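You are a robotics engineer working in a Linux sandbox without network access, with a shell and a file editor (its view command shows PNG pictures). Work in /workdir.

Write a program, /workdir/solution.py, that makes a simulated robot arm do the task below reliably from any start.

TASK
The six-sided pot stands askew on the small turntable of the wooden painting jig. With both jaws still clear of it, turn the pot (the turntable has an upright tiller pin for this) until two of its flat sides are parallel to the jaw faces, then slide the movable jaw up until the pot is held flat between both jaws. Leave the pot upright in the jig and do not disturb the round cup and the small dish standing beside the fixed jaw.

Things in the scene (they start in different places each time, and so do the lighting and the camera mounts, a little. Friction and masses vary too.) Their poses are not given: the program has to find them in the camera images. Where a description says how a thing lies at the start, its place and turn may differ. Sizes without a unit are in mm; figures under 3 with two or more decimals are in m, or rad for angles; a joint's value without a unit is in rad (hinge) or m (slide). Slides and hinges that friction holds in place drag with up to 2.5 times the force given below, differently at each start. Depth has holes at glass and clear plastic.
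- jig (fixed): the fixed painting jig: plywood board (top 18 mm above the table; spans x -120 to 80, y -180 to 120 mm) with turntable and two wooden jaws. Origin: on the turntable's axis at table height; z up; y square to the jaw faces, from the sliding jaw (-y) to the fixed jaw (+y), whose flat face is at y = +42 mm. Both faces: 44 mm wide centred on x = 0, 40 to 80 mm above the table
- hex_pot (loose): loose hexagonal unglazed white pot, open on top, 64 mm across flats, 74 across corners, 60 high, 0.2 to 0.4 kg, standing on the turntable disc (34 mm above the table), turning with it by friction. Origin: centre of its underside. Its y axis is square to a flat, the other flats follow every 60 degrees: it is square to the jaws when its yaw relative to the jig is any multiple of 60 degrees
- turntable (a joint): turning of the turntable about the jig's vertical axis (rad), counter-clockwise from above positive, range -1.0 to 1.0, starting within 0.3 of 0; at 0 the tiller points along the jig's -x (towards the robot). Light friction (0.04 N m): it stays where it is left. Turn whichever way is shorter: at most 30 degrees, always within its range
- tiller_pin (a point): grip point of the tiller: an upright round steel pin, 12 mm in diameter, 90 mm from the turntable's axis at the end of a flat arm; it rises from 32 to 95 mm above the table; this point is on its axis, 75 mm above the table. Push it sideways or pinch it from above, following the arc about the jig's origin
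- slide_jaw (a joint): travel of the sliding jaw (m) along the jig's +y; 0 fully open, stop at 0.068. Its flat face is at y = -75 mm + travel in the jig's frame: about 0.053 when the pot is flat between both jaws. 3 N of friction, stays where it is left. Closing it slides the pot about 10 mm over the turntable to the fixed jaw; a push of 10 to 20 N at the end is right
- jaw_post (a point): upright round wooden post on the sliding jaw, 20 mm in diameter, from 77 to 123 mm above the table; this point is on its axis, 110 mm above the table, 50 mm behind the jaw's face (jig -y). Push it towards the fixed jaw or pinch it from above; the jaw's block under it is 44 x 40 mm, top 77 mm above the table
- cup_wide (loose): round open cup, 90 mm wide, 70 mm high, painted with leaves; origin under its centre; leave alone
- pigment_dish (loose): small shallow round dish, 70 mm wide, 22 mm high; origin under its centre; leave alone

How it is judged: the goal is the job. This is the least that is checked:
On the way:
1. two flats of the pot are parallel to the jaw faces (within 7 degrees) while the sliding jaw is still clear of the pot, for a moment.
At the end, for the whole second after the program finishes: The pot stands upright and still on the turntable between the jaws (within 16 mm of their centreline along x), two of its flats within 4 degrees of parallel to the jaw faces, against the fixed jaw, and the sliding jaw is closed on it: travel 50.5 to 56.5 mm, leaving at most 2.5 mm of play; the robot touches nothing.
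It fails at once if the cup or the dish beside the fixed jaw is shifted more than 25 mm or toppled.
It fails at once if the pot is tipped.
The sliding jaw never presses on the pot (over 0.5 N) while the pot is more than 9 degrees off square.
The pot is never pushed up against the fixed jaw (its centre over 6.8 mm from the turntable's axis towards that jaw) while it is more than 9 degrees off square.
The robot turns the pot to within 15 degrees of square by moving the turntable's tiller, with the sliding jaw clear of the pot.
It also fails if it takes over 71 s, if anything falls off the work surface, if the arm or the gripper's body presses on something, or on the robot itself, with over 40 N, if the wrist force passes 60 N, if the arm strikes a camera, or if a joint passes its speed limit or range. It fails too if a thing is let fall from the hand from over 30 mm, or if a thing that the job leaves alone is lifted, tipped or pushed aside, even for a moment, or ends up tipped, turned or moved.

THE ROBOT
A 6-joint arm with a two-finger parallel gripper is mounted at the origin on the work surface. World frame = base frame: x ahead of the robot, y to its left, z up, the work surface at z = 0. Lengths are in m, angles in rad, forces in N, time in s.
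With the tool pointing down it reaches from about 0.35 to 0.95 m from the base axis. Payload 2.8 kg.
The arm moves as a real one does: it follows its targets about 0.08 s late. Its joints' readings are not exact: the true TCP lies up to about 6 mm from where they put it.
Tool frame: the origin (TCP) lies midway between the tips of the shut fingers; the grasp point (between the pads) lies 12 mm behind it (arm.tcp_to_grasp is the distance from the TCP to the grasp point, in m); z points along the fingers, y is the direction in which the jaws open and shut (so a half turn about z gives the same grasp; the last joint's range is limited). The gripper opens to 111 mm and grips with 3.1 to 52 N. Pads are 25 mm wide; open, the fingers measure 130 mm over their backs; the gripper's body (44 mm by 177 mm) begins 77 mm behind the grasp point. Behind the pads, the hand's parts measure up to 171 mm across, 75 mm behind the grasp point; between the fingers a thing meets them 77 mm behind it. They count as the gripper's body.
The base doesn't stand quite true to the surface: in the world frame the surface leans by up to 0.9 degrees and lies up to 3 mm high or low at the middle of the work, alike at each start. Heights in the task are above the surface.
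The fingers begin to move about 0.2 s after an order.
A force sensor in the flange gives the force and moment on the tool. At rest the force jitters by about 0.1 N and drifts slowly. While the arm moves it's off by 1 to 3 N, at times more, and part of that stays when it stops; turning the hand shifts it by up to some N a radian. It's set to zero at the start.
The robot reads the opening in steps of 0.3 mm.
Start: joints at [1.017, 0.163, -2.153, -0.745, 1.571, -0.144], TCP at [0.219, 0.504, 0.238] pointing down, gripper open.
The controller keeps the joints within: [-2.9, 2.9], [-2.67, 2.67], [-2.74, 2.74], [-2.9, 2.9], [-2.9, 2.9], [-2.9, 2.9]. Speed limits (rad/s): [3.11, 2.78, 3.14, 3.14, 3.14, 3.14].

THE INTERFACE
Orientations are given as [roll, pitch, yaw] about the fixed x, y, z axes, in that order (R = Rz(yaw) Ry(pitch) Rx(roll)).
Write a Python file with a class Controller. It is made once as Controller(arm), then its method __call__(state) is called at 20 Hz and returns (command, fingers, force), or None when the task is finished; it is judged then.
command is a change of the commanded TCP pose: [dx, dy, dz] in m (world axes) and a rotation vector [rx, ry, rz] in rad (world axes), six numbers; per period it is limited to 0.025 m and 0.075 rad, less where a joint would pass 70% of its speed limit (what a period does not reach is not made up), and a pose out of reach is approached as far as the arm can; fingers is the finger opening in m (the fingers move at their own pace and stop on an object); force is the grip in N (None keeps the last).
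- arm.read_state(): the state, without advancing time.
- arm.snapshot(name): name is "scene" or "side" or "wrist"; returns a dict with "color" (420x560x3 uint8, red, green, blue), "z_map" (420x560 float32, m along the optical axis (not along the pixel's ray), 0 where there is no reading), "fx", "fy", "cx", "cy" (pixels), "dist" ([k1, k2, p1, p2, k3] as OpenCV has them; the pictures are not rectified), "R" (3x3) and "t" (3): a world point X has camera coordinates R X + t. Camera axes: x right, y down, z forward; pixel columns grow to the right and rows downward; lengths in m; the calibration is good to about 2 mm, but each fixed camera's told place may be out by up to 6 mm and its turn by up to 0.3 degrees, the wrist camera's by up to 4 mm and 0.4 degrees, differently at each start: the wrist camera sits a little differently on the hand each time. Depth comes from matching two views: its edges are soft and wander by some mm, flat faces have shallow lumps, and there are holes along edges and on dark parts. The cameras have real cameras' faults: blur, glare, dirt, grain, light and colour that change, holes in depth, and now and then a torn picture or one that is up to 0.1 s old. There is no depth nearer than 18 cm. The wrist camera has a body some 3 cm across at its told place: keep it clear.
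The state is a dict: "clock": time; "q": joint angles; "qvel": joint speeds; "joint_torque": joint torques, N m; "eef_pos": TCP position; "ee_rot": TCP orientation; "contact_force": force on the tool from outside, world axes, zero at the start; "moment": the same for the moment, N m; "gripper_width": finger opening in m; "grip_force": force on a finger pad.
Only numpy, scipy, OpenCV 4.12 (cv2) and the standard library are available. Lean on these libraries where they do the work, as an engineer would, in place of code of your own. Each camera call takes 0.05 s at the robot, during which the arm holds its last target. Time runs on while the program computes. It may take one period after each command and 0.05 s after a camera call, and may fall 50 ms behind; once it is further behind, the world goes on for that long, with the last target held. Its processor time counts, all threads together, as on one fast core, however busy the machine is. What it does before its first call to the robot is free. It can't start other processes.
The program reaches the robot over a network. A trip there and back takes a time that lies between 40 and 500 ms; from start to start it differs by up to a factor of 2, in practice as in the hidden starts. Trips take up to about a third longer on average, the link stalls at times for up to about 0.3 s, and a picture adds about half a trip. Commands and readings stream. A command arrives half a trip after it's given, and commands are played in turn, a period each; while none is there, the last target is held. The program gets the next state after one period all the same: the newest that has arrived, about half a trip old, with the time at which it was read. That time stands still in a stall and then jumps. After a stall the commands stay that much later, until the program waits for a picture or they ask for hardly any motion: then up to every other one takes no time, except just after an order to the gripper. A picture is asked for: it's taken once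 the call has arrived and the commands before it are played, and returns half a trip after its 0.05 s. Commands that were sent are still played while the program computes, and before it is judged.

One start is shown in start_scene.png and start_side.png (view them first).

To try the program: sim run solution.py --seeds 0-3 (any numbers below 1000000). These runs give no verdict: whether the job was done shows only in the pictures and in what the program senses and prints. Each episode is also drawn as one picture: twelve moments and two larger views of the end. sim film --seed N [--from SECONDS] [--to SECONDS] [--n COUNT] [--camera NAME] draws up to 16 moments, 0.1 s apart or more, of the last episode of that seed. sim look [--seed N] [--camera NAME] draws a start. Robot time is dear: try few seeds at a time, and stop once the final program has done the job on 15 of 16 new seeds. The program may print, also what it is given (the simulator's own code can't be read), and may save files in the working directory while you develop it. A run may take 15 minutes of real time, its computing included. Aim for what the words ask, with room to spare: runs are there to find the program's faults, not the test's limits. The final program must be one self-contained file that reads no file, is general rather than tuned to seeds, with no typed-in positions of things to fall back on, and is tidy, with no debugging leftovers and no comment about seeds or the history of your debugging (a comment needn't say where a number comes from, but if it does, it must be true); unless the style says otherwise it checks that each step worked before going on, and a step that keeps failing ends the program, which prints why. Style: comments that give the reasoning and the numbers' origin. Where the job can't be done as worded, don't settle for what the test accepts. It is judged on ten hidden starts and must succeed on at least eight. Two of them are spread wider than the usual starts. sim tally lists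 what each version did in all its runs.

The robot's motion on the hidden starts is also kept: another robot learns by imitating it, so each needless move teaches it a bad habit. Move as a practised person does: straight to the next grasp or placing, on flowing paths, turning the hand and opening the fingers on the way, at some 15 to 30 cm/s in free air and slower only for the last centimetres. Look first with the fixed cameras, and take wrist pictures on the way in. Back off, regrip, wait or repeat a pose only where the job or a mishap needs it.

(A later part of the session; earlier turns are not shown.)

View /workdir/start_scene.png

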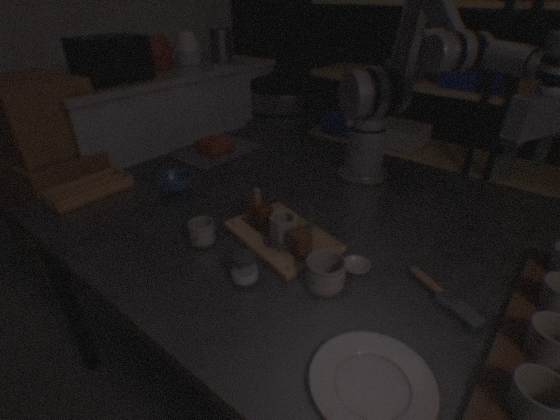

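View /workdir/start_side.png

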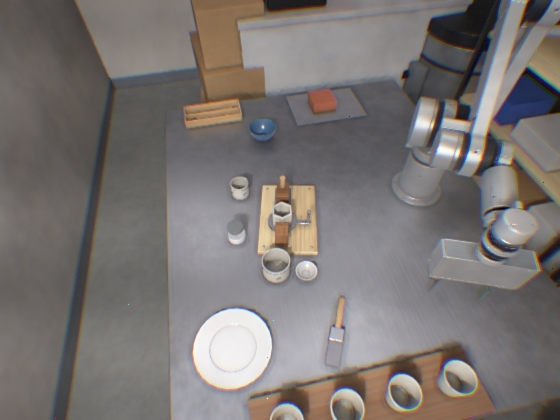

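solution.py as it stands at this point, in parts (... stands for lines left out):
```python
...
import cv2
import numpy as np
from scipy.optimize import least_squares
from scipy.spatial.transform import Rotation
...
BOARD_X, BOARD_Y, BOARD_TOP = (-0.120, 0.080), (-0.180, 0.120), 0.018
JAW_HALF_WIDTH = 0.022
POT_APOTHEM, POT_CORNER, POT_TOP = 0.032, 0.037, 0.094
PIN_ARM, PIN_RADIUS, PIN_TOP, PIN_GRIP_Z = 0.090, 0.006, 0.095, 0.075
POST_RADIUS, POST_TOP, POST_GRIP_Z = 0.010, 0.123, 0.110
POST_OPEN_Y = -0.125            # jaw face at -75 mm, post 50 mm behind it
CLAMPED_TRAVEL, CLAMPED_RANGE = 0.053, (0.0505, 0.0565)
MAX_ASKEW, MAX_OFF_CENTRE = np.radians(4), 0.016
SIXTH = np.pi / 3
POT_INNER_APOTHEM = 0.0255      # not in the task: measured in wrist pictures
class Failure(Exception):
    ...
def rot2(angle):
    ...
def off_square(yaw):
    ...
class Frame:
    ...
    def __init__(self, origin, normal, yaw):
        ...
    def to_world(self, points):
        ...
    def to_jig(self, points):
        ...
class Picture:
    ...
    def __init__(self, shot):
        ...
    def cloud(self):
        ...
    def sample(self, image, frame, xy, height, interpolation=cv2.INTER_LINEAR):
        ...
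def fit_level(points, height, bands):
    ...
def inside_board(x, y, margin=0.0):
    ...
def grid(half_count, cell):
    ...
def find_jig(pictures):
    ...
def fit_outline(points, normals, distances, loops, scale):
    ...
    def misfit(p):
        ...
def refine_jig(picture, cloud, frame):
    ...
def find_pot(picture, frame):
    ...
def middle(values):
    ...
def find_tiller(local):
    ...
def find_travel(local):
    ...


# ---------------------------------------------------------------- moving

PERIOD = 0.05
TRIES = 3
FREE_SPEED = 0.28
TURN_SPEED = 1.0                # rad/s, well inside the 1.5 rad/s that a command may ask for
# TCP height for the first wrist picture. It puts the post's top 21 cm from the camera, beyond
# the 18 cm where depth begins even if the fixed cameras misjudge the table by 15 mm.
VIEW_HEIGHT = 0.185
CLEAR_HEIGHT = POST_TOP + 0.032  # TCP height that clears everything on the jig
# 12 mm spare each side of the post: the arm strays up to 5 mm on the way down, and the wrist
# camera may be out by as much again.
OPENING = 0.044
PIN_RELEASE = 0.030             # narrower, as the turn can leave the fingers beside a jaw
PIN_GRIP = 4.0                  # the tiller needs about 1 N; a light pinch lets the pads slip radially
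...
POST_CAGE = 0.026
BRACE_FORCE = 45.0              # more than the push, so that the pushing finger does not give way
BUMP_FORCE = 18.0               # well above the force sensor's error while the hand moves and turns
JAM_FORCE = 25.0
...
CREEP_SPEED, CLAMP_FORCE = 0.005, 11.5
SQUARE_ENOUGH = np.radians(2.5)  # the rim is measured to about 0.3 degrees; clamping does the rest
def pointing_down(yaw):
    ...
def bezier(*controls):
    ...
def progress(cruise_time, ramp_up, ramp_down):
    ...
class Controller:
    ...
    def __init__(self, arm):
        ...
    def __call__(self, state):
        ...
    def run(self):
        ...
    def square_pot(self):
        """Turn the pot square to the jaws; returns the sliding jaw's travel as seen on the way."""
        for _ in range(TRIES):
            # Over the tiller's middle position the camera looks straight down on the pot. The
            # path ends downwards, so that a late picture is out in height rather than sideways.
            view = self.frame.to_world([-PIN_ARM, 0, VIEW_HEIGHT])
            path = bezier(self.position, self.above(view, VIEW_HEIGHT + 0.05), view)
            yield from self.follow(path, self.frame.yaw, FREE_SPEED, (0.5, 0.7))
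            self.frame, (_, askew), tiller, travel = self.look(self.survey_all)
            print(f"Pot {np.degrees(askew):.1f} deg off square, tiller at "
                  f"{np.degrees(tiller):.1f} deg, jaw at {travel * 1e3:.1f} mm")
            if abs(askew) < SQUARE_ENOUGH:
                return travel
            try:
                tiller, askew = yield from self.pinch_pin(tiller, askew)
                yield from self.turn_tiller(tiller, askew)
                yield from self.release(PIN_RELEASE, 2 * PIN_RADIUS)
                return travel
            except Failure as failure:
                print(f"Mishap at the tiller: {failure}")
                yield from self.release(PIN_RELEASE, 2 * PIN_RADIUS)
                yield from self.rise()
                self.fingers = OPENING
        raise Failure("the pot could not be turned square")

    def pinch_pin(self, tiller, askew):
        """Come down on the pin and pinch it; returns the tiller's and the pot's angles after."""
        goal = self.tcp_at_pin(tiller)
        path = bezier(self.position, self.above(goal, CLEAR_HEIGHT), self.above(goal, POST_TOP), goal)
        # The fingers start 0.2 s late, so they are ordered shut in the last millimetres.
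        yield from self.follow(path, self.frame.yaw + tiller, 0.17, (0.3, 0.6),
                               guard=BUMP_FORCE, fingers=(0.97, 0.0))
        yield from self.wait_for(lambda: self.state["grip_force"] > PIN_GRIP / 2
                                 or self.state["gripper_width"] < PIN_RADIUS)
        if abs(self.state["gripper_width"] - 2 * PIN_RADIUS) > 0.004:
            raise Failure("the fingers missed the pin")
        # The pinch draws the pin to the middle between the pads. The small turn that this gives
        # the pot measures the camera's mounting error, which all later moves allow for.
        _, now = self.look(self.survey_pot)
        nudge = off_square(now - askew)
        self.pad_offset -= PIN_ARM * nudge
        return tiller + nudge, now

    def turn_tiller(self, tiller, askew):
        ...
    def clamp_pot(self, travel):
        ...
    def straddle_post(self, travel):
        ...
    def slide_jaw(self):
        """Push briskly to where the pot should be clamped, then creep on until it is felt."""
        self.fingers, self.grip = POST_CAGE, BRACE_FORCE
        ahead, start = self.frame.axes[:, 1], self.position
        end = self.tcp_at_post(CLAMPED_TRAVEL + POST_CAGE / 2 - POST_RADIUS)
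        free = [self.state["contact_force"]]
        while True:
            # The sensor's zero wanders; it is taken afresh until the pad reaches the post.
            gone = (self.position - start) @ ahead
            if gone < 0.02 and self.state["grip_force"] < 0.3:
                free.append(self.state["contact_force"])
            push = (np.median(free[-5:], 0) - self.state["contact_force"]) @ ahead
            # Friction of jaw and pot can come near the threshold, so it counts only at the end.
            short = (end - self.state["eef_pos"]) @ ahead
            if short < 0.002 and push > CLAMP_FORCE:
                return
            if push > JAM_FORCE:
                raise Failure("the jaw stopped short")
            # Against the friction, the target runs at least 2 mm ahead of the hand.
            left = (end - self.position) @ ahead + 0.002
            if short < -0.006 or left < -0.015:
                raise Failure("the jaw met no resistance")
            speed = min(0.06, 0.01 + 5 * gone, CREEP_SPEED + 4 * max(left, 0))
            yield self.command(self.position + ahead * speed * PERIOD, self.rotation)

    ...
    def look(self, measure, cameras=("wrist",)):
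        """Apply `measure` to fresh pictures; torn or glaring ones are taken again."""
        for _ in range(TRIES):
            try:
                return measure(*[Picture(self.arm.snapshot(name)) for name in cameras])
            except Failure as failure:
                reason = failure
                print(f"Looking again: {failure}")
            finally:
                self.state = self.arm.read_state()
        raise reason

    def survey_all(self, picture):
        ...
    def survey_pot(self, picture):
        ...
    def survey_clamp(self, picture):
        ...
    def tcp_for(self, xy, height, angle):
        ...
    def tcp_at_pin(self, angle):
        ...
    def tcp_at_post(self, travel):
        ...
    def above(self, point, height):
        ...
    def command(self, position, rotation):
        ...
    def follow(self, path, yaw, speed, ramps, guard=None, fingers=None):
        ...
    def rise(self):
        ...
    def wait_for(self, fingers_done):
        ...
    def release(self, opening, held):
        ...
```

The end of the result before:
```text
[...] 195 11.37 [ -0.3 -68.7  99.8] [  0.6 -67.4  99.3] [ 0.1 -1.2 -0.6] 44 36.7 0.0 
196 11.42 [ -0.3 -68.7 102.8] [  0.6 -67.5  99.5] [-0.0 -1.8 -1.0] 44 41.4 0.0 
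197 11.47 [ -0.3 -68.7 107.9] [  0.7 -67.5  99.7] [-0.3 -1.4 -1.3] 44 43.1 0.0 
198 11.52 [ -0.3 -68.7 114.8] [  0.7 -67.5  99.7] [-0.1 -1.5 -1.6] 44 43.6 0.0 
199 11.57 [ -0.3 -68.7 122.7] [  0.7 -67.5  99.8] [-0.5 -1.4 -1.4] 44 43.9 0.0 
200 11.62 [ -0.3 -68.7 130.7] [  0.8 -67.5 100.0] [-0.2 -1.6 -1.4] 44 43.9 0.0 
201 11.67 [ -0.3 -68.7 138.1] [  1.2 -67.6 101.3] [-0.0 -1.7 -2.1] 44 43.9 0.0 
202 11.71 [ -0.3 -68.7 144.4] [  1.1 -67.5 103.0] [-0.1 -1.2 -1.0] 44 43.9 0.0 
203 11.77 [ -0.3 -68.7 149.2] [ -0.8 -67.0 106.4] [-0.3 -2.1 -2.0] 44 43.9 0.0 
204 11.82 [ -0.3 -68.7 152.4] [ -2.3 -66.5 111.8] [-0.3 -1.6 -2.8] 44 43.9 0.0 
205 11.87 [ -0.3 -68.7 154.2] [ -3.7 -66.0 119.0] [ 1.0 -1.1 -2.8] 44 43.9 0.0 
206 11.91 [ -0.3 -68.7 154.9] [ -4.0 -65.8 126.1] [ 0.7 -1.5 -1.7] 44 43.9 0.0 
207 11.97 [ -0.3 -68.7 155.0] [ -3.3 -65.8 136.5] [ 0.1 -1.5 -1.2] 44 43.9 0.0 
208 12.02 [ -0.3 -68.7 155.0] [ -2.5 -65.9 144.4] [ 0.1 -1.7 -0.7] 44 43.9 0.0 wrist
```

```bash
cd /workdir; python - <<'E'
s=open('solution.py').read()
def rep(a,b):
    global s
    assert s.count(a)==1,a
    s=s.replace(a,b)
rep('''the target runs at least 2 mm ahead of the hand.
            left = (end - self.position) @ ahead + 0.002''','''the target runs at least 1 mm ahead of the hand.
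            left = (end - self.position) @ ahead + 0.001''')
rep("if short < 0.002 and","if short < 0.003 and")
rep('print(f"Looking again: {failure}")','print(f"Picture not usable: {failure}")')
a=s.index("            # Over the tiller's middle"); b=s.index("            self.frame, (_, askew), tiller")
s=s[:a]+"            yield from self.go_to_view()\n"+s[b:]
rep('''    def pinch_pin(self''','''    def go_to_view(self):
        """Go over the tiller's middle position, where the camera looks straight down on the pot.

        The path ends downwards, so that a late picture is out in height rather than sideways.
        It is straight in plan, unless it has to bow out to stay within the arm's reach.
        """
        view = self.frame.to_world([-PIN_ARM, 0, VIEW_HEIGHT])
        bow = max(0.0, INNER_REACH - np.linalg.norm(bezier(self.position, view)[:, :2], axis=1).min())
        midway = (self.position + view) / 2
        midway[:2] *= 1 + 2.25 * bow / np.linalg.norm(midway[:2])  # a cubic follows it by 4/9
        path = bezier(self.position, midway, self.above(view, VIEW_HEIGHT + 0.06), view)
        yield from self.follow(path, self.frame.yaw, FREE_SPEED, (0.5, 0.7))

    def pinch_pin(self''')
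rep("TURN_SPEED = 1.0 ","INNER_REACH = 0.40              # the arm reaches in to about 0.35 m from its base\nTURN_SPEED = 1.0 ")
open('solution.py','w').write(s)
E
sed -n '/- moving/,$p' solution.py; awk 'length>102' solution.py; sim run solution.py --seeds 100-107
```

```text
# ---------------------------------------------------------------- moving

PERIOD = 0.05
TRIES = 3
FREE_SPEED = 0.28
INNER_REACH = 0.40              # the arm reaches in to about 0.35 m from its base
TURN_SPEED = 1.0                # rad/s, well inside the 1.5 rad/s that a command may ask for
# TCP height for the first wrist picture. It puts the post's top 21 cm from the camera, beyond
# the 18 cm where depth begins even if the fixed cameras misjudge the table by 15 mm.
VIEW_HEIGHT = 0.185
CLEAR_HEIGHT = POST_TOP + 0.032  # TCP height that clears everything on the jig
# 12 mm spare each side of the post: the arm strays up to 5 mm on the way down, and the wrist
# camera may be out by as much again.
OPENING = 0.044
PIN_RELEASE = 0.030             # narrower, as the turn can leave the fingers beside a jaw
PIN_GRIP = 4.0                  # the tiller needs about 1 N; a light pinch lets the pads slip radially
# The post is caged, not pinched: the slide and a firm pinch together would lock the arm, and its
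# small errors would load the pads crosswise. The cage also keeps the front finger off the pot.
POST_CAGE = 0.026
BRACE_FORCE = 45.0              # more than the push, so that the pushing finger does not give way
BUMP_FORCE = 18.0               # well above the force sensor's error while the hand moves and turns
JAM_FORCE = 25.0
# The arm gives about 4 N per mm and answers about 0.25 s late, so creeping on at 5 mm/s adds
# some 5 N after the threshold is felt: the push ends within the task's 10 to 20 N.
CREEP_SPEED, CLAMP_FORCE = 0.005, 11.5
SQUARE_ENOUGH = np.radians(2.5)  # the rim is measured to about 0.3 degrees; clamping does the rest


def pointing_down(yaw):
    """Hand orientation with the camera towards `yaw` and the fingers opening across that."""
    return Rotation.from_euler("xyz", [np.pi, 0, yaw])


def bezier(*controls):
    """Dense points along the Bezier curve of the given control points."""
    s = np.linspace(0, 1, 100)[:, None, None]
    points = np.array(controls, float)[None]
    while points.shape[1] > 1:
        points = (1 - s) * points[:, :-1] + s * points[:, 1:]
    return points[:, 0]


def progress(cruise_time, ramp_up, ramp_down):
    """Share of a path done after each period: smooth speed ramps with a cruise between.

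    `cruise_time` is what the path would take at full speed throughout.
    """
    duration = max(cruise_time + (ramp_up + ramp_down) / 2, ramp_up + ramp_down)
    count = int(np.ceil(duration / PERIOD))
    t = (np.arange(count) + 0.5) * PERIOD
    ramp = np.minimum(np.minimum(t / ramp_up, (count * PERIOD - t) / ramp_down), 1)
    done = np.cumsum(np.sin(ramp * np.pi / 2) ** 2)
    return done / done[-1]


class Controller:
    """The job is written as one generator, which yields a command each period."""

    def __init__(self, arm):
        self.arm = arm
        self.state = None
        self.frame = None                       # the jig
        self.position = self.rotation = None    # the commanded TCP pose
        self.fingers, self.grip = OPENING, PIN_GRIP
        # How far the pads lie from where the wrist camera has them, along the fingers' opening.
        self.pad_offset = 0.0
        self.job = self.run()

    def __call__(self, state):
        self.state = state
        try:
            return next(self.job, None)
        except Failure as failure:
            print(f"Giving up: {failure}")
            return None

    # -- the job

    def run(self):
        self.position = np.array(self.state["eef_pos"], float)
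        self.rotation = Rotation.from_euler("xyz", self.state["ee_rot"])
        self.frame = self.look(lambda *pictures: find_jig(pictures), ("scene", "side"))
        travel = yield from self.square_pot()
        yield from self.clamp_pot(travel)

    def square_pot(self):
        """Turn the pot square to the jaws; returns the sliding jaw's travel as seen on the way."""
        for _ in range(TRIES):
            yield from self.go_to_view()
            self.frame, (_, askew), tiller, travel = self.look(self.survey_all)
            print(f"Pot {np.degrees(askew):.1f} deg off square, tiller at "
                  f"{np.degrees(tiller):.1f} deg, jaw at {travel * 1e3:.1f} mm")
            if abs(askew) < SQUARE_ENOUGH:
                return travel
            try:
                tiller, askew = yield from self.pinch_pin(tiller, askew)
                yield from self.turn_tiller(tiller, askew)
                yield from self.release(PIN_RELEASE, 2 * PIN_RADIUS)
                return travel
            except Failure as failure:
                print(f"Mishap at the tiller: {failure}")
                yield from self.release(PIN_RELEASE, 2 * PIN_RADIUS)
                yield from self.rise()
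                self.fingers = OPENING
        raise Failure("the pot could not be turned square")

    def go_to_view(self):
        """Go over the tiller's middle position, where the camera looks straight down on the pot.

        The path ends downwards, so that a late picture is out in height rather than sideways.
        It is straight in plan, unless it has to bow out to stay within the arm's reach.
        """
        view = self.frame.to_world([-PIN_ARM, 0, VIEW_HEIGHT])
        bow = max(0.0, INNER_REACH - np.linalg.norm(bezier(self.position, view)[:, :2], axis=1).min())
        midway = (self.position + view) / 2
        midway[:2] *= 1 + 2.25 * bow / np.linalg.norm(midway[:2])  # a cubic follows it by 4/9
        path = bezier(self.position, midway, self.above(view, VIEW_HEIGHT + 0.06), view)
        yield from self.follow(path, self.frame.yaw, FREE_SPEED, (0.5, 0.7))

    def pinch_pin(self, tiller, askew):
        """Come down on the pin and pinch it; returns the tiller's and the pot's angles after."""
        goal = self.tcp_at_pin(tiller)
        path = bezier(self.position, self.above(goal, CLEAR_HEIGHT), self.above(goal, POST_TOP), goal)
        # The fingers start 0.2 s late, so they are ordered shut in the last millimetres.
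        yield from self.follow(path, self.frame.yaw + tiller, 0.17, (0.3, 0.6),
                               guard=BUMP_FORCE, fingers=(0.97, 0.0))
        yield from self.wait_for(lambda: self.state["grip_force"] > PIN_GRIP / 2
                                 or self.state["gripper_width"] < PIN_RADIUS)
        if abs(self.state["gripper_width"] - 2 * PIN_RADIUS) > 0.004:
            raise Failure("the fingers missed the pin")
        # The pinch draws the pin to the middle between the pads. The small turn that this gives
        # the pot measures the camera's mounting error, which all later moves allow for.
        _, now = self.look(self.survey_pot)
        nudge = off_square(now - askew)
        self.pad_offset -= PIN_ARM * nudge
        return tiller + nudge, now

    def turn_tiller(self, tiller, askew):
        """Carry the pin along its arc the shorter way, which always stays within its range.

        The hand turns with the tiller: the pin does not skid between the pads, and the camera
        stays over the pot.
        """
        for _ in range(TRIES):
            arc = np.array([self.tcp_at_pin(a) for a in np.linspace(tiller, tiller - askew, 30)])
            yaw = self.rotation.as_euler("xyz")[2] - askew
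            yield from self.follow(arc - arc[0] + self.position, yaw, 0.06, (0.3, 0.5),
                                   guard=JAM_FORCE)
            tiller -= askew
            _, askew = self.look(self.survey_pot)
            print(f"Turned: pot {np.degrees(askew):.1f} deg off square")
            if abs(askew) < SQUARE_ENOUGH:
                return
        raise Failure("the pot does not follow the tiller")

    def clamp_pot(self, travel):
        """Close the sliding jaw on the pot, lift clear and check the result."""
        for _ in range(TRIES):
            try:
                yield from self.straddle_post(travel)
                yield from self.slide_jaw()
            except Failure as failure:
                print(f"Mishap at the jaw: {failure}")
            # The arm is sprung by some millimetres. Its target goes back to where it really is
            # while the fingers open, so that the pad does not rub up the post.
            self.fingers = OPENING
            yield from self.follow(bezier(self.position, self.state["eef_pos"]), self.frame.yaw,
                                   0.05, (0.15, 0.15))
            yield from self.release(OPENING, POST_CAGE)
            yield from self.rise()
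            (centre, askew), travel = self.look(self.survey_clamp)
            print(f"Jaw at {travel * 1e3:.1f} mm, pot {np.degrees(askew):.1f} deg off square, "
                  f"{centre[0] * 1e3:.1f} mm off the centreline")
            if abs(askew) > MAX_ASKEW or abs(centre[0]) > MAX_OFF_CENTRE or travel > CLAMPED_RANGE[1]:
                raise Failure("the pot does not sit right between the jaws")
            if travel > CLAMPED_RANGE[0] + 0.001:  # the picture is good to about 1 mm
                print("Done: the pot is held flat between the jaws")
                return
        raise Failure("the jaw could not be closed")

    def straddle_post(self, travel):
        """One arch from where the hand is to the post, upright at both ends."""
        goal = self.tcp_at_post(travel)
        path = bezier(self.position, self.above(self.position, CLEAR_HEIGHT - 0.02),
                      self.above(self.position, CLEAR_HEIGHT + 0.02),
                      self.above(goal, CLEAR_HEIGHT + 0.03), self.above(goal, CLEAR_HEIGHT), goal)
        yield from self.follow(path, self.frame.yaw, 0.20, (0.4, 0.8),
                               guard=BUMP_FORCE, fingers=(0.1, OPENING))

    def slide_jaw(self):
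        """Push briskly to where the pot should be clamped, then creep on until it is felt."""
        self.fingers, self.grip = POST_CAGE, BRACE_FORCE
        ahead, start = self.frame.axes[:, 1], self.position
        end = self.tcp_at_post(CLAMPED_TRAVEL + POST_CAGE / 2 - POST_RADIUS)
        free = [self.state["contact_force"]]
        while True:
            # The sensor's zero wanders; it is taken afresh until the pad reaches the post.
            gone = (self.position - start) @ ahead
            if gone < 0.02 and self.state["grip_force"] < 0.3:
                free.append(self.state["contact_force"])
            push = (np.median(free[-5:], 0) - self.state["contact_force"]) @ ahead
            # Friction of jaw and pot can come near the threshold, so it counts only at the end.
            short = (end - self.state["eef_pos"]) @ ahead
            if short < 0.003 and push > CLAMP_FORCE:
                return
            if push > JAM_FORCE:
                raise Failure("the jaw stopped short")
            # Against the friction, the target runs at least 1 mm ahead of the hand.
            left = (end - self.position) @ ahead + 0.001
            if short < -0.006 or left < -0.015:
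                raise Failure("the jaw met no resistance")
            speed = min(0.06, 0.01 + 5 * gone, CREEP_SPEED + 4 * max(left, 0))
            yield self.command(self.position + ahead * speed * PERIOD, self.rotation)

    # -- measurements

    def look(self, measure, cameras=("wrist",)):
        """Apply `measure` to fresh pictures; torn or glaring ones are taken again."""
        for _ in range(TRIES):
            try:
                return measure(*[Picture(self.arm.snapshot(name)) for name in cameras])
            except Failure as failure:
                reason = failure
                print(f"Picture not usable: {failure}")
            finally:
                self.state = self.arm.read_state()
        raise reason

    def survey_all(self, picture):
        cloud = picture.cloud()
        frame = refine_jig(picture, cloud, self.frame)
        local = frame.to_jig(cloud)
        return frame, find_pot(picture, frame), find_tiller(local), find_travel(local)

    def survey_pot(self, picture):
        return find_pot(picture, self.frame)

    def survey_clamp(self, picture):
        cloud = picture.cloud()
        frame = refine_jig(picture, cloud, self.frame)
        return find_pot(picture, frame), find_travel(frame.to_jig(cloud))

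    # -- places

    def tcp_for(self, xy, height, angle):
        """World TCP that puts the pads at a jig point, with the hand turned `angle` in the jig."""
        x, y = xy - rot2(angle) @ [0, self.pad_offset]
        return self.frame.to_world([x, y, height - self.arm.tcp_to_grasp])

    def tcp_at_pin(self, angle):
        return self.tcp_for(rot2(angle) @ [-PIN_ARM, 0], PIN_GRIP_Z, angle)

    def tcp_at_post(self, travel):
        return self.tcp_for(np.array([0, POST_OPEN_Y + travel]), POST_GRIP_Z, 0.0)

    def above(self, point, height):
        """The world point over `point` at a height above the table."""
        return self.frame.to_world([*self.frame.to_jig(point)[:2], height])

    # -- single motions

    def command(self, position, rotation):
        change = np.r_[position - self.position, (rotation * self.rotation.inv()).as_rotvec()]
        self.position, self.rotation = position, rotation
        return change, self.fingers, self.grip

    def follow(self, path, yaw, speed, ramps, guard=None, fingers=None):
        """Move the TCP along a path while turning the hand evenly to `yaw`.

        `ramps` are the times to speed up and to slow down, `guard` is the change of force that
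        stops the move, and `fingers` is (share of the path, opening to order from there on).
        """
        along = np.r_[0, np.cumsum(np.linalg.norm(np.diff(path, axis=0), axis=1))]
        start, force = self.rotation, np.array(self.state["contact_force"])
        turn = (pointing_down(yaw) * start.inv()).as_rotvec()
        for share in progress(max(along[-1] / speed, np.linalg.norm(turn) / TURN_SPEED), *ramps):
            if guard and np.linalg.norm(self.state["contact_force"] - force) > guard:
                raise Failure("the hand met something on its way")
            if fingers and share >= fingers[0]:
                self.fingers = fingers[1]
            position = np.array([np.interp(share * along[-1], along, axis) for axis in path.T])
            yield self.command(position, Rotation.from_rotvec(share * turn) * start)

    def rise(self):
        path = bezier(self.position, self.above(self.position, CLEAR_HEIGHT))
        yield from self.follow(path, self.rotation.as_euler("xyz")[2], 0.17, (0.3, 0.4))

    def wait_for(self, fingers_done):
        """Hold still until the fingers have done what they were told."""
        for _ in range(round(2.5 / PERIOD)):  # they need about 0.5 s, the link's delay included
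            if fingers_done():
                return
            yield self.command(self.position, self.rotation)
        raise Failure("the fingers do not answer")

    def release(self, opening, held):
        """Open the fingers and wait until they are seen to have left the width `held`."""
        self.fingers = opening
        yield from self.wait_for(lambda: self.state["gripper_width"] > held + 0.002)
PIN_GRIP = 4.0                  # the tiller needs about 1 N; a light pinch lets the pads slip radially
seed 100: ran (14.99 s, 0.21 s of it while the program computed)
  peaks (forces smoothed over 0.04 s; joint_speed as a share of its limit): {'wrist_N': 17.57, 'joint_speed': 0.25}
  printed:
    Pot 19.8 deg off square, tiller at 16.4 deg, jaw at 8.6 mm
    Turned: pot 2.9 deg off square
    Turned: pot -0.9 deg off square
    Jaw at 53.3 mm, pot 0.1 deg off square, 0.9 mm off the centreline
    Done: the pot is held flat between the jaws
seed 101: ran (13.58 s, 0.23 s of it while the program computed)
  peaks (forces smoothed over 0.04 s; joint_speed as a share of its limit): {'wrist_N': 17.23, 'joint_speed': 0.27}
  printed:
    Pot 20.8 deg off square, tiller at -6.8 deg, jaw at 12.2 mm
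    Turned: pot 0.4 deg off square
    Jaw at 53.5 mm, pot 0.1 deg off square, 0.7 mm off the centreline
    Done: the pot is held flat between the jaws
seed 102: ran (14.62 s, 0.23 s of it while the program computed)
  peaks (forces smoothed over 0.04 s; joint_speed as a share of its limit): {'wrist_N': 17.01, 'joint_speed': 0.25}
  printed:
    Pot 21.5 deg off square, tiller at 6.7 deg, jaw at 6.6 mm
    Turned: pot 1.9 deg off square
    Jaw at 53.3 mm, pot 0.0 deg off square, 0.8 mm off the centreline
    Done: the pot is held flat between the jaws
seed 103: ran (14.3 s, 0.22 s of it while the program computed)
  peaks (forces smoothed over 0.04 s; joint_speed as a share of its limit): {'wrist_N': 22.85, 'joint_speed': 0.26}
  printed:
    Pot 28.0 deg off square, tiller at 12.5 deg, jaw at 3.1 mm
    Turned: pot 2.1 deg off square
    Jaw at 53.8 mm, pot 0.0 deg off square, -0.5 mm off the centreline
    Done: the pot is held flat between the jaws
seed 104: ran (14.37 s, 0.22 s of it while the program computed)
  peaks (forces smoothed over 0.04 s; joint_speed as a share of its limit): {'wrist_N': 17.78, 'joint_speed': 0.24}
  printed:
    Pot -19.9 deg off square, tiller at -4.3 deg, jaw at 10.0 mm
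    Turned: pot -3.5 deg off square
    Turned: pot -0.1 deg off square
    Jaw at 53.4 mm, pot -0.1 deg off square, 0.2 mm off the centreline
    Done: the pot is held flat between the jaws
seed 105: ran (13.83 s, 0.21 s of it while the program computed)
  peaks (forces smoothed over 0.04 s; joint_speed as a share of its limit): {'wrist_N': 14.7, 'joint_speed': 0.24}
  printed:
    Pot 22.9 deg off square, tiller at -3.3 deg, jaw at 3.7 mm
    Turned: pot 0.4 deg off square
    Jaw at 52.9 mm, pot -0.2 deg off square, 1.5 mm off the centreline
    Done: the pot is held flat between the jaws
seed 106: ran (15.67 s, 0.2 s of it while the program computed)
  peaks (forces smoothed over 0.04 s; joint_speed as a share of its limit): {'wrist_N': 16.48, 'joint_speed': 0.22}
  printed:
    Pot 15.8 deg off square, tiller at 16.4 deg, jaw at 2.7 mm
    Turned: pot 3.6 deg off square
    Turned: pot -2.1 deg off square
    Jaw at 53.2 mm, pot -0.1 deg off square, -4.1 mm off the centreline
    Done: the pot is held flat between the jaws
seed 107: ran (14.21 s, 0.2 s of it while the program computed)
  peaks (forces smoothed over 0.04 s; joint_speed as a share of its limit): {'wrist_N': 18.96, 'joint_speed': 0.3}
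  printed:
    Pot -20.3 deg off square, tiller at -0.6 deg, jaw at 2.1 mm
    Turned: pot -2.7 deg off square
    Turned: pot 0.6 deg off square
    Jaw at 53.3 mm, pot -0.2 deg off square, -2.3 mm off the centreline
    Done: the pot is held flat between the jaws
seed 100 drawn, picture: /workdir/pics/film_29_100.png
seed 101 drawn, picture: /workdir/pics/film_29_101.png
seed 102 drawn, picture: /workdir/pics/film_29_102.png
seed 103 drawn, picture: /workdir/pics/film_29_103.png
seed 104 drawn, picture: /workdir/pics/film_29_104.png
seed 105 drawn, picture: /workdir/pics/film_29_105.png
seed 106 drawn, picture: /workdir/pics/film_29_106.png
seed 107 drawn, picture: /workdir/pics/film_29_107.png
8 run
```

```bash
cd /workdir; rm data/r_*; cat solution.py tail.py > dev.py; sim run dev.py --seeds 104,106 | grep -v drawn
cat > turn.py <<'E'
import pickle,sys,numpy as np, solution as S
from scipy.spatial.transform import Rotation as Ro
np.set_printoptions(suppress=True,precision=1,linewidth=200,floatmode='fixed')
for f in sys.argv[1:]:
    d=pickle.load(open(f,'rb')); o,A,yaw=d['frame']; F=S.Frame(o,A[:,2],yaw)
    W=[(i,p) for n,i,p in d['pics'] if n=='wrist']
    pol=lambda p:(lambda q:np.array([np.hypot(q[0],q[1])*1e3,np.degrees(np.arctan2(-q[1],-q[0])),q[2]*1e3]))(F.to_jig(p))
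    for i in range(W[1][0]-3,W[-2][0]+12):
        s,p,fi=d['st'][i]; x=''
        for j,pic in W:
            if j==i:
                c,y=S.find_pot(S.Picture(pic),F); x='PIC pot %.1f c %s camyaw %.1f'%(np.degrees(y),c*1e3,np.degrees(np.arctan2(pic['R'][0,0],-pic['R'][0,1])-yaw))
        print(i,'%.2f'%s['clock'],pol(p),pol(s['eef_pos']),'hy %.1f'%np.degrees(s['ee_rot'][2]-yaw),s['contact_force']@A,'%.1f'%(s['gripper_width']*1e3),x)
E
python turn.py data/r_*
```

```text
seed 104: ran (14.37 s, 0.22 s of it while the program computed)
  peaks (forces smoothed over 0.04 s; joint_speed as a share of its limit): {'wrist_N': 17.78, 'joint_speed': 0.24}
  printed:
    Pot -19.9 deg off square, tiller at -4.3 deg, jaw at 10.0 mm
    Turned: pot -3.5 deg off square
    Turned: pot -0.1 deg off square
    Jaw at 53.4 mm, pot -0.1 deg off square, 0.2 mm off the centreline
    Done: the pot is held flat between the jaws
    data/r_0.639_0.053.pkl
seed 106: ran (15.67 s, 0.2 s of it while the program computed)
  peaks (forces smoothed over 0.04 s; joint_speed as a share of its limit): {'wrist_N': 16.48, 'joint_speed': 0.22}
  printed:
    Pot 15.8 deg off square, tiller at 16.4 deg, jaw at 2.7 mm
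    Turned: pot 3.6 deg off square
    Turned: pot -2.1 deg off square
    Jaw at 53.2 mm, pot -0.1 deg off square, -4.1 mm off the centreline
    Done: the pot is held flat between the jaws
    data/r_0.724_0.031.pkl
2 run
81 4.89 [90.0 -4.3 63.5] [89.1 -4.4 64.3] hy -4.3 [-1.1 -1.6  0.3] 27.6 
82 4.94 [90.0 -4.3 63.5] [89.3 -4.4 64.2] hy -4.3 [-1.1 -1.7  0.3] 21.5 
83 4.99 [90.0 -4.3 63.5] [89.5 -4.5 64.1] hy -4.3 [-1.2 -1.7  0.2] 15.5 
84 5.04 [90.0 -4.2 63.5] [89.6 -4.5 64.1] hy -4.3 [-0.2 -1.2  0.4] 12.1 PIC pot -20.6 c [-0.1 -0.5] camyaw -4.3
85 5.32 [90.0 -3.9 63.5] [89.6 -4.5 64.1] hy -4.3 [ 0.0 -2.1  0.4] 11.9 
86 5.37 [90.0 -3.3 63.5] [89.6 -4.5 64.1] hy -4.3 [ 0.1 -2.3  0.5] 11.9 
87 5.42 [90.0 -2.1 63.5] [89.6 -4.5 64.1] hy -4.3 [ 0.2 -2.1  0.5] 11.9 
88 5.47 [90.0 -0.5 63.5] [89.6 -4.5 64.1] hy -4.3 [ 0.0 -2.1  0.8] 11.9 
89 5.52 [90.0  1.4 63.5] [89.6 -4.5 64.1] hy -4.3 [ 2.5 -1.4  0.3] 11.9 
90 5.57 [90.0  3.2 63.5] [89.7 -4.4 64.1] hy -3.9 [ 5.9 -1.5 -2.3] 11.9 
91 5.62 [90.0  5.1 63.5] [90.0 -4.4 64.1] hy -3.0 [ 6.6 -1.8 -0.2] 11.9 
92 5.67 [90.0  7.0 63.5] [90.5 -4.2 64.1] hy -1.6 [ 5.9 -1.0  2.3] 11.9 
93 5.72 [90.0  8.8 63.5] [91.0 -3.4 63.8] hy 0.1 [ 4.6 -0.7  5.2] 11.9 
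94 5.77 [90.0 10.6 63.5] [91.2 -2.0 63.4] hy 1.9 [2.2 0.1 7.2] 11.9 
95 5.82 [90.0 12.2 63.5] [91.4 -0.2 62.9] hy 3.8 [3.0 0.6 7.7] 11.9 
96 5.87 [90.0 13.6 63.5] [91.5  1.6 62.5] hy 5.6 [0.7 0.5 8.1] 11.9 
97 5.92 [90.0 14.6 63.5] [91.6  3.5 62.3] hy 7.5 [-0.2  0.7  8.3] 11.9 
98 5.97 [90.0 15.4 63.5] [91.6  5.3 62.2] hy 9.3 [-2.0  1.0  7.3] 11.9 
99 6.02 [90.0 15.9 63.5] [91.6  7.1 62.2] hy 11.0 [-2.5 -0.0  8.9] 11.9 
100 6.07 [90.0 16.2 63.5] [91.6  8.7 62.1] hy 12.6 [-2.8  0.2  7.6] 11.9 
101 6.12 [90.0 16.3 63.5] [91.6 10.0 62.0] hy 13.9 [-3.0 -1.2  7.6] 11.9 
102 6.17 [90.0 16.3 63.5] [91.5 11.2 61.9] hy 15.0 [-3.8 -0.4  7.4] 11.9 
103 6.22 [90.0 16.3 63.5] [91.5 12.0 61.8] hy 15.7 [-4.0 -0.8  7.2] 11.9 PIC pot -3.5 c [ 0.1 -1.1] camyaw 16.6
104 6.50 [90.0 16.4 63.5] [91.5 12.9 61.8] hy 16.7 [-4.1 -0.2  7.9] 11.9 
105 6.55 [90.0 16.6 63.5] [91.5 12.9 61.8] hy 16.7 [-4.0 -0.3  8.2] 11.9 
106 6.60 [90.0 16.8 63.5] [91.5 12.9 61.8] hy 16.7 [-3.9 -0.6  8.1] 11.9 
107 6.65 [90.0 17.2 63.5] [91.5 12.9 61.8] hy 16.7 [-4.1 -0.3  8.3] 11.9 
108 6.70 [90.0 17.6 63.5] [91.5 12.9 61.8] hy 16.8 [-3.9 -0.2  8.1] 11.9 
109 6.75 [90.0 18.1 63.5] [91.5 12.9 61.8] hy 16.9 [-3.7  0.0  7.8] 11.9 
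110 6.80 [90.0 18.5 63.5] [91.5 12.9 61.8] hy 17.1 [-3.6 -0.0  7.3] 11.9 
111 6.85 [90.0 18.9 63.5] [91.5 13.2 61.7] hy 17.4 [-4.8 -0.7  6.9] 11.9 
112 6.90 [90.0 19.2 63.5] [91.4 13.6 61.7] hy 17.7 [-6.2 -0.6  6.0] 11.9 
113 6.95 [90.0 19.4 63.5] [91.5 14.0 61.7] hy 18.1 [-3.4 -0.2  6.8] 11.9 
114 7.00 [90.0 19.6 63.5] [91.4 14.5 61.7] hy 18.5 [-4.2 -1.1  7.7] 11.9 
115 7.05 [90.0 19.7 63.5] [91.4 14.9 61.6] hy 18.9 [-4.5 -1.5  7.4] 11.9 
116 7.10 [90.0 19.8 63.5] [91.4 15.3 61.6] hy 19.3 [-4.6 -1.5  7.7] 11.9 
117 7.15 [90.0 19.8 63.5] [91.4 15.6 61.6] hy 19.6 [-4.5 -1.5  7.3] 11.9 
118 7.20 [90.0 19.8 63.5] [91.4 15.9 61.6] hy 19.8 [-4.4 -1.7  6.9] 11.9 
119 7.25 [90.0 19.8 63.5] [91.4 16.1 61.5] hy 20.0 [-4.3 -1.4  7.1] 11.9 PIC pot -0.1 c [ 0.2 -1.2] camyaw 20.2
120 7.53 [90.0 19.8 63.5] [91.4 16.3 61.5] hy 20.2 [-4.6 -1.2  7.5] 11.9 
121 7.58 [90.0 19.8 63.5] [91.4 16.3 61.5] hy 20.2 [-4.6 -1.2  7.2] 11.9 
122 7.63 [90.0 19.8 63.5] [91.4 16.3 61.5] hy 20.2 [-4.8 -1.4  7.2] 11.9 
123 7.68 [90.0 19.8 63.5] [91.4 16.3 61.5] hy 20.2 [-4.8 -1.4  7.3] 11.9 
124 7.73 [90.0 19.8 63.5] [91.4 16.3 61.5] hy 20.2 [-4.6 -1.3  7.4] 11.9 
125 7.78 [90.0 19.8 63.5] [91.4 16.3 61.5] hy 20.3 [-4.7 -1.3  7.1] 11.9 
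126 7.83 [90.0 19.8 63.5] [91.5 16.3 61.5] hy 20.2 [-1.4 -1.2 -0.8] 13.2 
127 7.88 [90.0 19.8 63.6] [91.4 16.4 61.5] hy 20.2 [-0.8 -0.4 -0.1] 17.7 
128 7.93 [90.0 19.8 64.4] [91.4 16.7 61.5] hy 20.2 [-0.3 -0.8 -0.1] 23.2 
129 7.98 [90.0 19.8 66.6] [91.2 17.3 61.7] hy 20.1 [-0.1 -1.0  0.3] 27.6 
130 8.03 [90.0 19.8 70.6] [91.0 17.9 62.1] hy 20.0 [-0.2 -1.1  0.3] 29.3 
87 5.35 [90.0 16.4 63.5] [88.8 16.1 64.6] hy 16.4 [ 1.6 -0.2  0.8] 25.7 
88 5.40 [90.0 16.4 63.5] [89.0 16.1 64.5] hy 16.4 [ 1.7 -0.5  0.9] 19.6 
89 5.45 [90.0 16.4 63.5] [89.1 16.0 64.4] hy 16.4 [ 1.6 -0.8  0.6] 13.5 
90 5.50 [90.0 16.3 63.5] [89.2 16.0 64.4] hy 16.4 [3.1 0.4 0.8] 11.9 PIC pot 16.0 c [-1.9 -2.6] camyaw 16.3
91 5.75 [90.0 16.1 63.5] [89.3 16.3 64.4] hy 16.3 [ 6.9  2.1 -1.6] 11.9 
92 5.80 [90.0 15.4 63.5] [89.2 16.3 64.4] hy 16.3 [ 7.0  2.1 -1.3] 11.9 
93 5.85 [90.0 14.3 63.5] [89.2 16.3 64.4] hy 16.3 [ 7.0  1.9 -1.5] 11.9 
94 5.90 [90.0 12.8 63.5] [89.2 16.3 64.4] hy 16.3 [ 6.8  1.8 -1.4] 11.9 
95 5.95 [90.0 11.0 63.5] [89.2 16.3 64.4] hy 16.3 [ 7.1  1.6 -1.7] 11.9 
96 6.00 [90.0  9.2 63.5] [89.3 16.3 64.4] hy 15.7 [6.3 0.9 0.1] 11.9 
97 6.05 [90.0  7.5 63.5] [89.4 16.3 64.4] hy 14.8 [ 9.0 -0.2 -1.7] 11.9 
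98 6.10 [90.0  5.8 63.5] [89.6 16.3 64.4] hy 13.4 [ 9.7 -0.1  0.0] 11.9 
99 6.15 [90.0  4.3 63.5] [89.7 15.7 64.4] hy 11.7 [ 6.5 -1.8  5.5] 11.9 
100 6.20 [90.0  3.0 63.5] [89.7 14.5 64.1] hy 9.9 [ 3.2 -2.3  8.8] 11.9 
101 6.25 [90.0  1.9 63.5] [89.7 12.8 63.8] hy 8.1 [ 2.8 -2.6  8.9] 11.9 
102 6.30 [90.0  1.2 63.5] [89.7 11.1 63.5] hy 6.4 [ 1.7 -2.8  9.3] 11.9 
103 6.35 [90.0  0.7 63.5] [89.7  9.4 63.3] hy 4.8 [ 0.8 -3.7  8.3] 11.9 
104 6.40 [90.0  0.4 63.5] [89.7  7.8 63.1] hy 3.4 [-0.0 -2.8  8.9] 11.9 
105 6.45 [90.0  0.3 63.5] [89.6  6.6 63.0] hy 2.3 [-1.0 -3.3  7.5] 11.9 
106 6.50 [90.0  0.3 63.5] [89.6  5.6 63.0] hy 1.3 [-1.5 -4.1  7.2] 11.9 
107 6.55 [90.0  0.3 63.5] [89.6  4.8 63.0] hy 0.7 [-2.0 -2.8  6.5] 11.9 PIC pot 3.6 c [-2.7 -2.3] camyaw 0.0
108 6.81 [90.0  0.3 63.5] [89.6  4.1 63.0] hy -0.1 [-2.6 -3.1  7.8] 11.9 
109 6.86 [90.0  0.1 63.5] [89.6  4.1 63.0] hy -0.1 [-2.6 -3.3  7.6] 11.9 
110 6.91 [90.0 -0.2 63.5] [89.6  4.1 63.0] hy -0.1 [-3.0 -3.2  7.7] 11.9 
111 6.96 [90.0 -0.6 63.5] [89.6  4.1 63.0] hy -0.1 [-2.4 -3.0  7.8] 11.9 
112 7.01 [90.0 -1.0 63.5] [89.6  4.1 63.0] hy -0.1 [-2.1 -3.0  7.5] 11.9 
113 7.06 [90.0 -1.5 63.5] [89.6  4.1 63.0] hy -0.3 [-2.3 -3.3  7.5] 11.9 
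114 7.11 [90.0 -1.9 63.5] [89.6  4.1 63.0] hy -0.5 [-1.7 -3.5  6.8] 11.9 
115 7.16 [90.0 -2.3 63.5] [89.6  3.7 63.0] hy -0.8 [-2.1 -3.2  6.7] 11.9 
116 7.21 [90.0 -2.6 63.5] [89.6  3.3 62.9] hy -1.2 [-1.8 -2.7  6.7] 11.9 
117 7.26 [90.0 -2.8 63.5] [89.7  2.8 62.9] hy -1.6 [-1.1 -2.5  6.6] 11.9 
118 7.31 [90.0 -3.0 63.5] [89.7  2.3 62.9] hy -2.0 [-0.7 -2.4  6.2] 11.9 
119 7.36 [90.0 -3.1 63.5] [89.7  1.9 62.9] hy -2.4 [ 0.6 -2.1  5.9] 11.9 
120 7.41 [90.0 -3.2 63.5] [89.7  1.5 62.9] hy -2.8 [ 1.7 -2.5  5.4] 11.9 
121 7.46 [90.0 -3.2 63.5] [89.7  1.2 62.9] hy -3.1 [ 3.2 -2.4  4.6] 11.9 
122 7.51 [90.0 -3.2 63.5] [89.7  0.8 62.9] hy -3.3 [ 4.9 -2.8  3.6] 11.9 
123 7.56 [90.0 -3.2 63.5] [89.8  0.2 62.9] hy -3.4 [ 5.4 -2.5  2.9] 11.9 PIC pot -2.1 c [-3.0 -2.1] camyaw -3.5
124 7.82 [90.0 -3.2 63.5] [90.2 -2.4 62.9] hy -3.3 [10.7 -2.7  1.7] 11.9 
125 7.87 [90.0 -3.2 63.5] [90.2 -2.5 62.9] hy -3.3 [10.7 -2.9  1.5] 11.9 
126 7.92 [90.0 -3.2 63.5] [90.2 -2.5 62.9] hy -3.3 [10.5 -2.9  1.6] 11.9 
127 7.97 [90.0 -3.2 63.5] [90.2 -2.5 62.9] hy -3.3 [10.9 -2.9  1.5] 11.9 
128 8.02 [90.0 -3.2 63.5] [90.2 -2.5 62.9] hy -3.3 [10.4 -2.8  1.5] 11.9 
129 8.07 [90.0 -3.2 63.5] [90.2 -2.5 62.9] hy -3.3 [10.4 -3.0  1.5] 11.9 
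130 8.12 [90.0 -3.2 63.6] [90.3 -2.5 62.9] hy -3.3 [ 3.6 -2.1  0.7] 14.6 
131 8.17 [90.0 -3.2 64.4] [90.3 -2.5 62.8] hy -3.3 [ 3.2 -2.0  0.6] 19.6 
132 8.22 [90.0 -3.2 66.6] [90.4 -2.6 62.8] hy -3.3 [ 3.2 -1.5  0.0] 25.1 
133 8.27 [90.0 -3.2 70.5] [90.5 -2.9 62.8] hy -3.3 [ 3.2 -1.5  0.0] 28.4 
134 8.32 [90.0 -3.2 76.4] [90.8 -3.1 62.5] hy -3.3 [ 2.5 -1.8  0.4] 29.5
```

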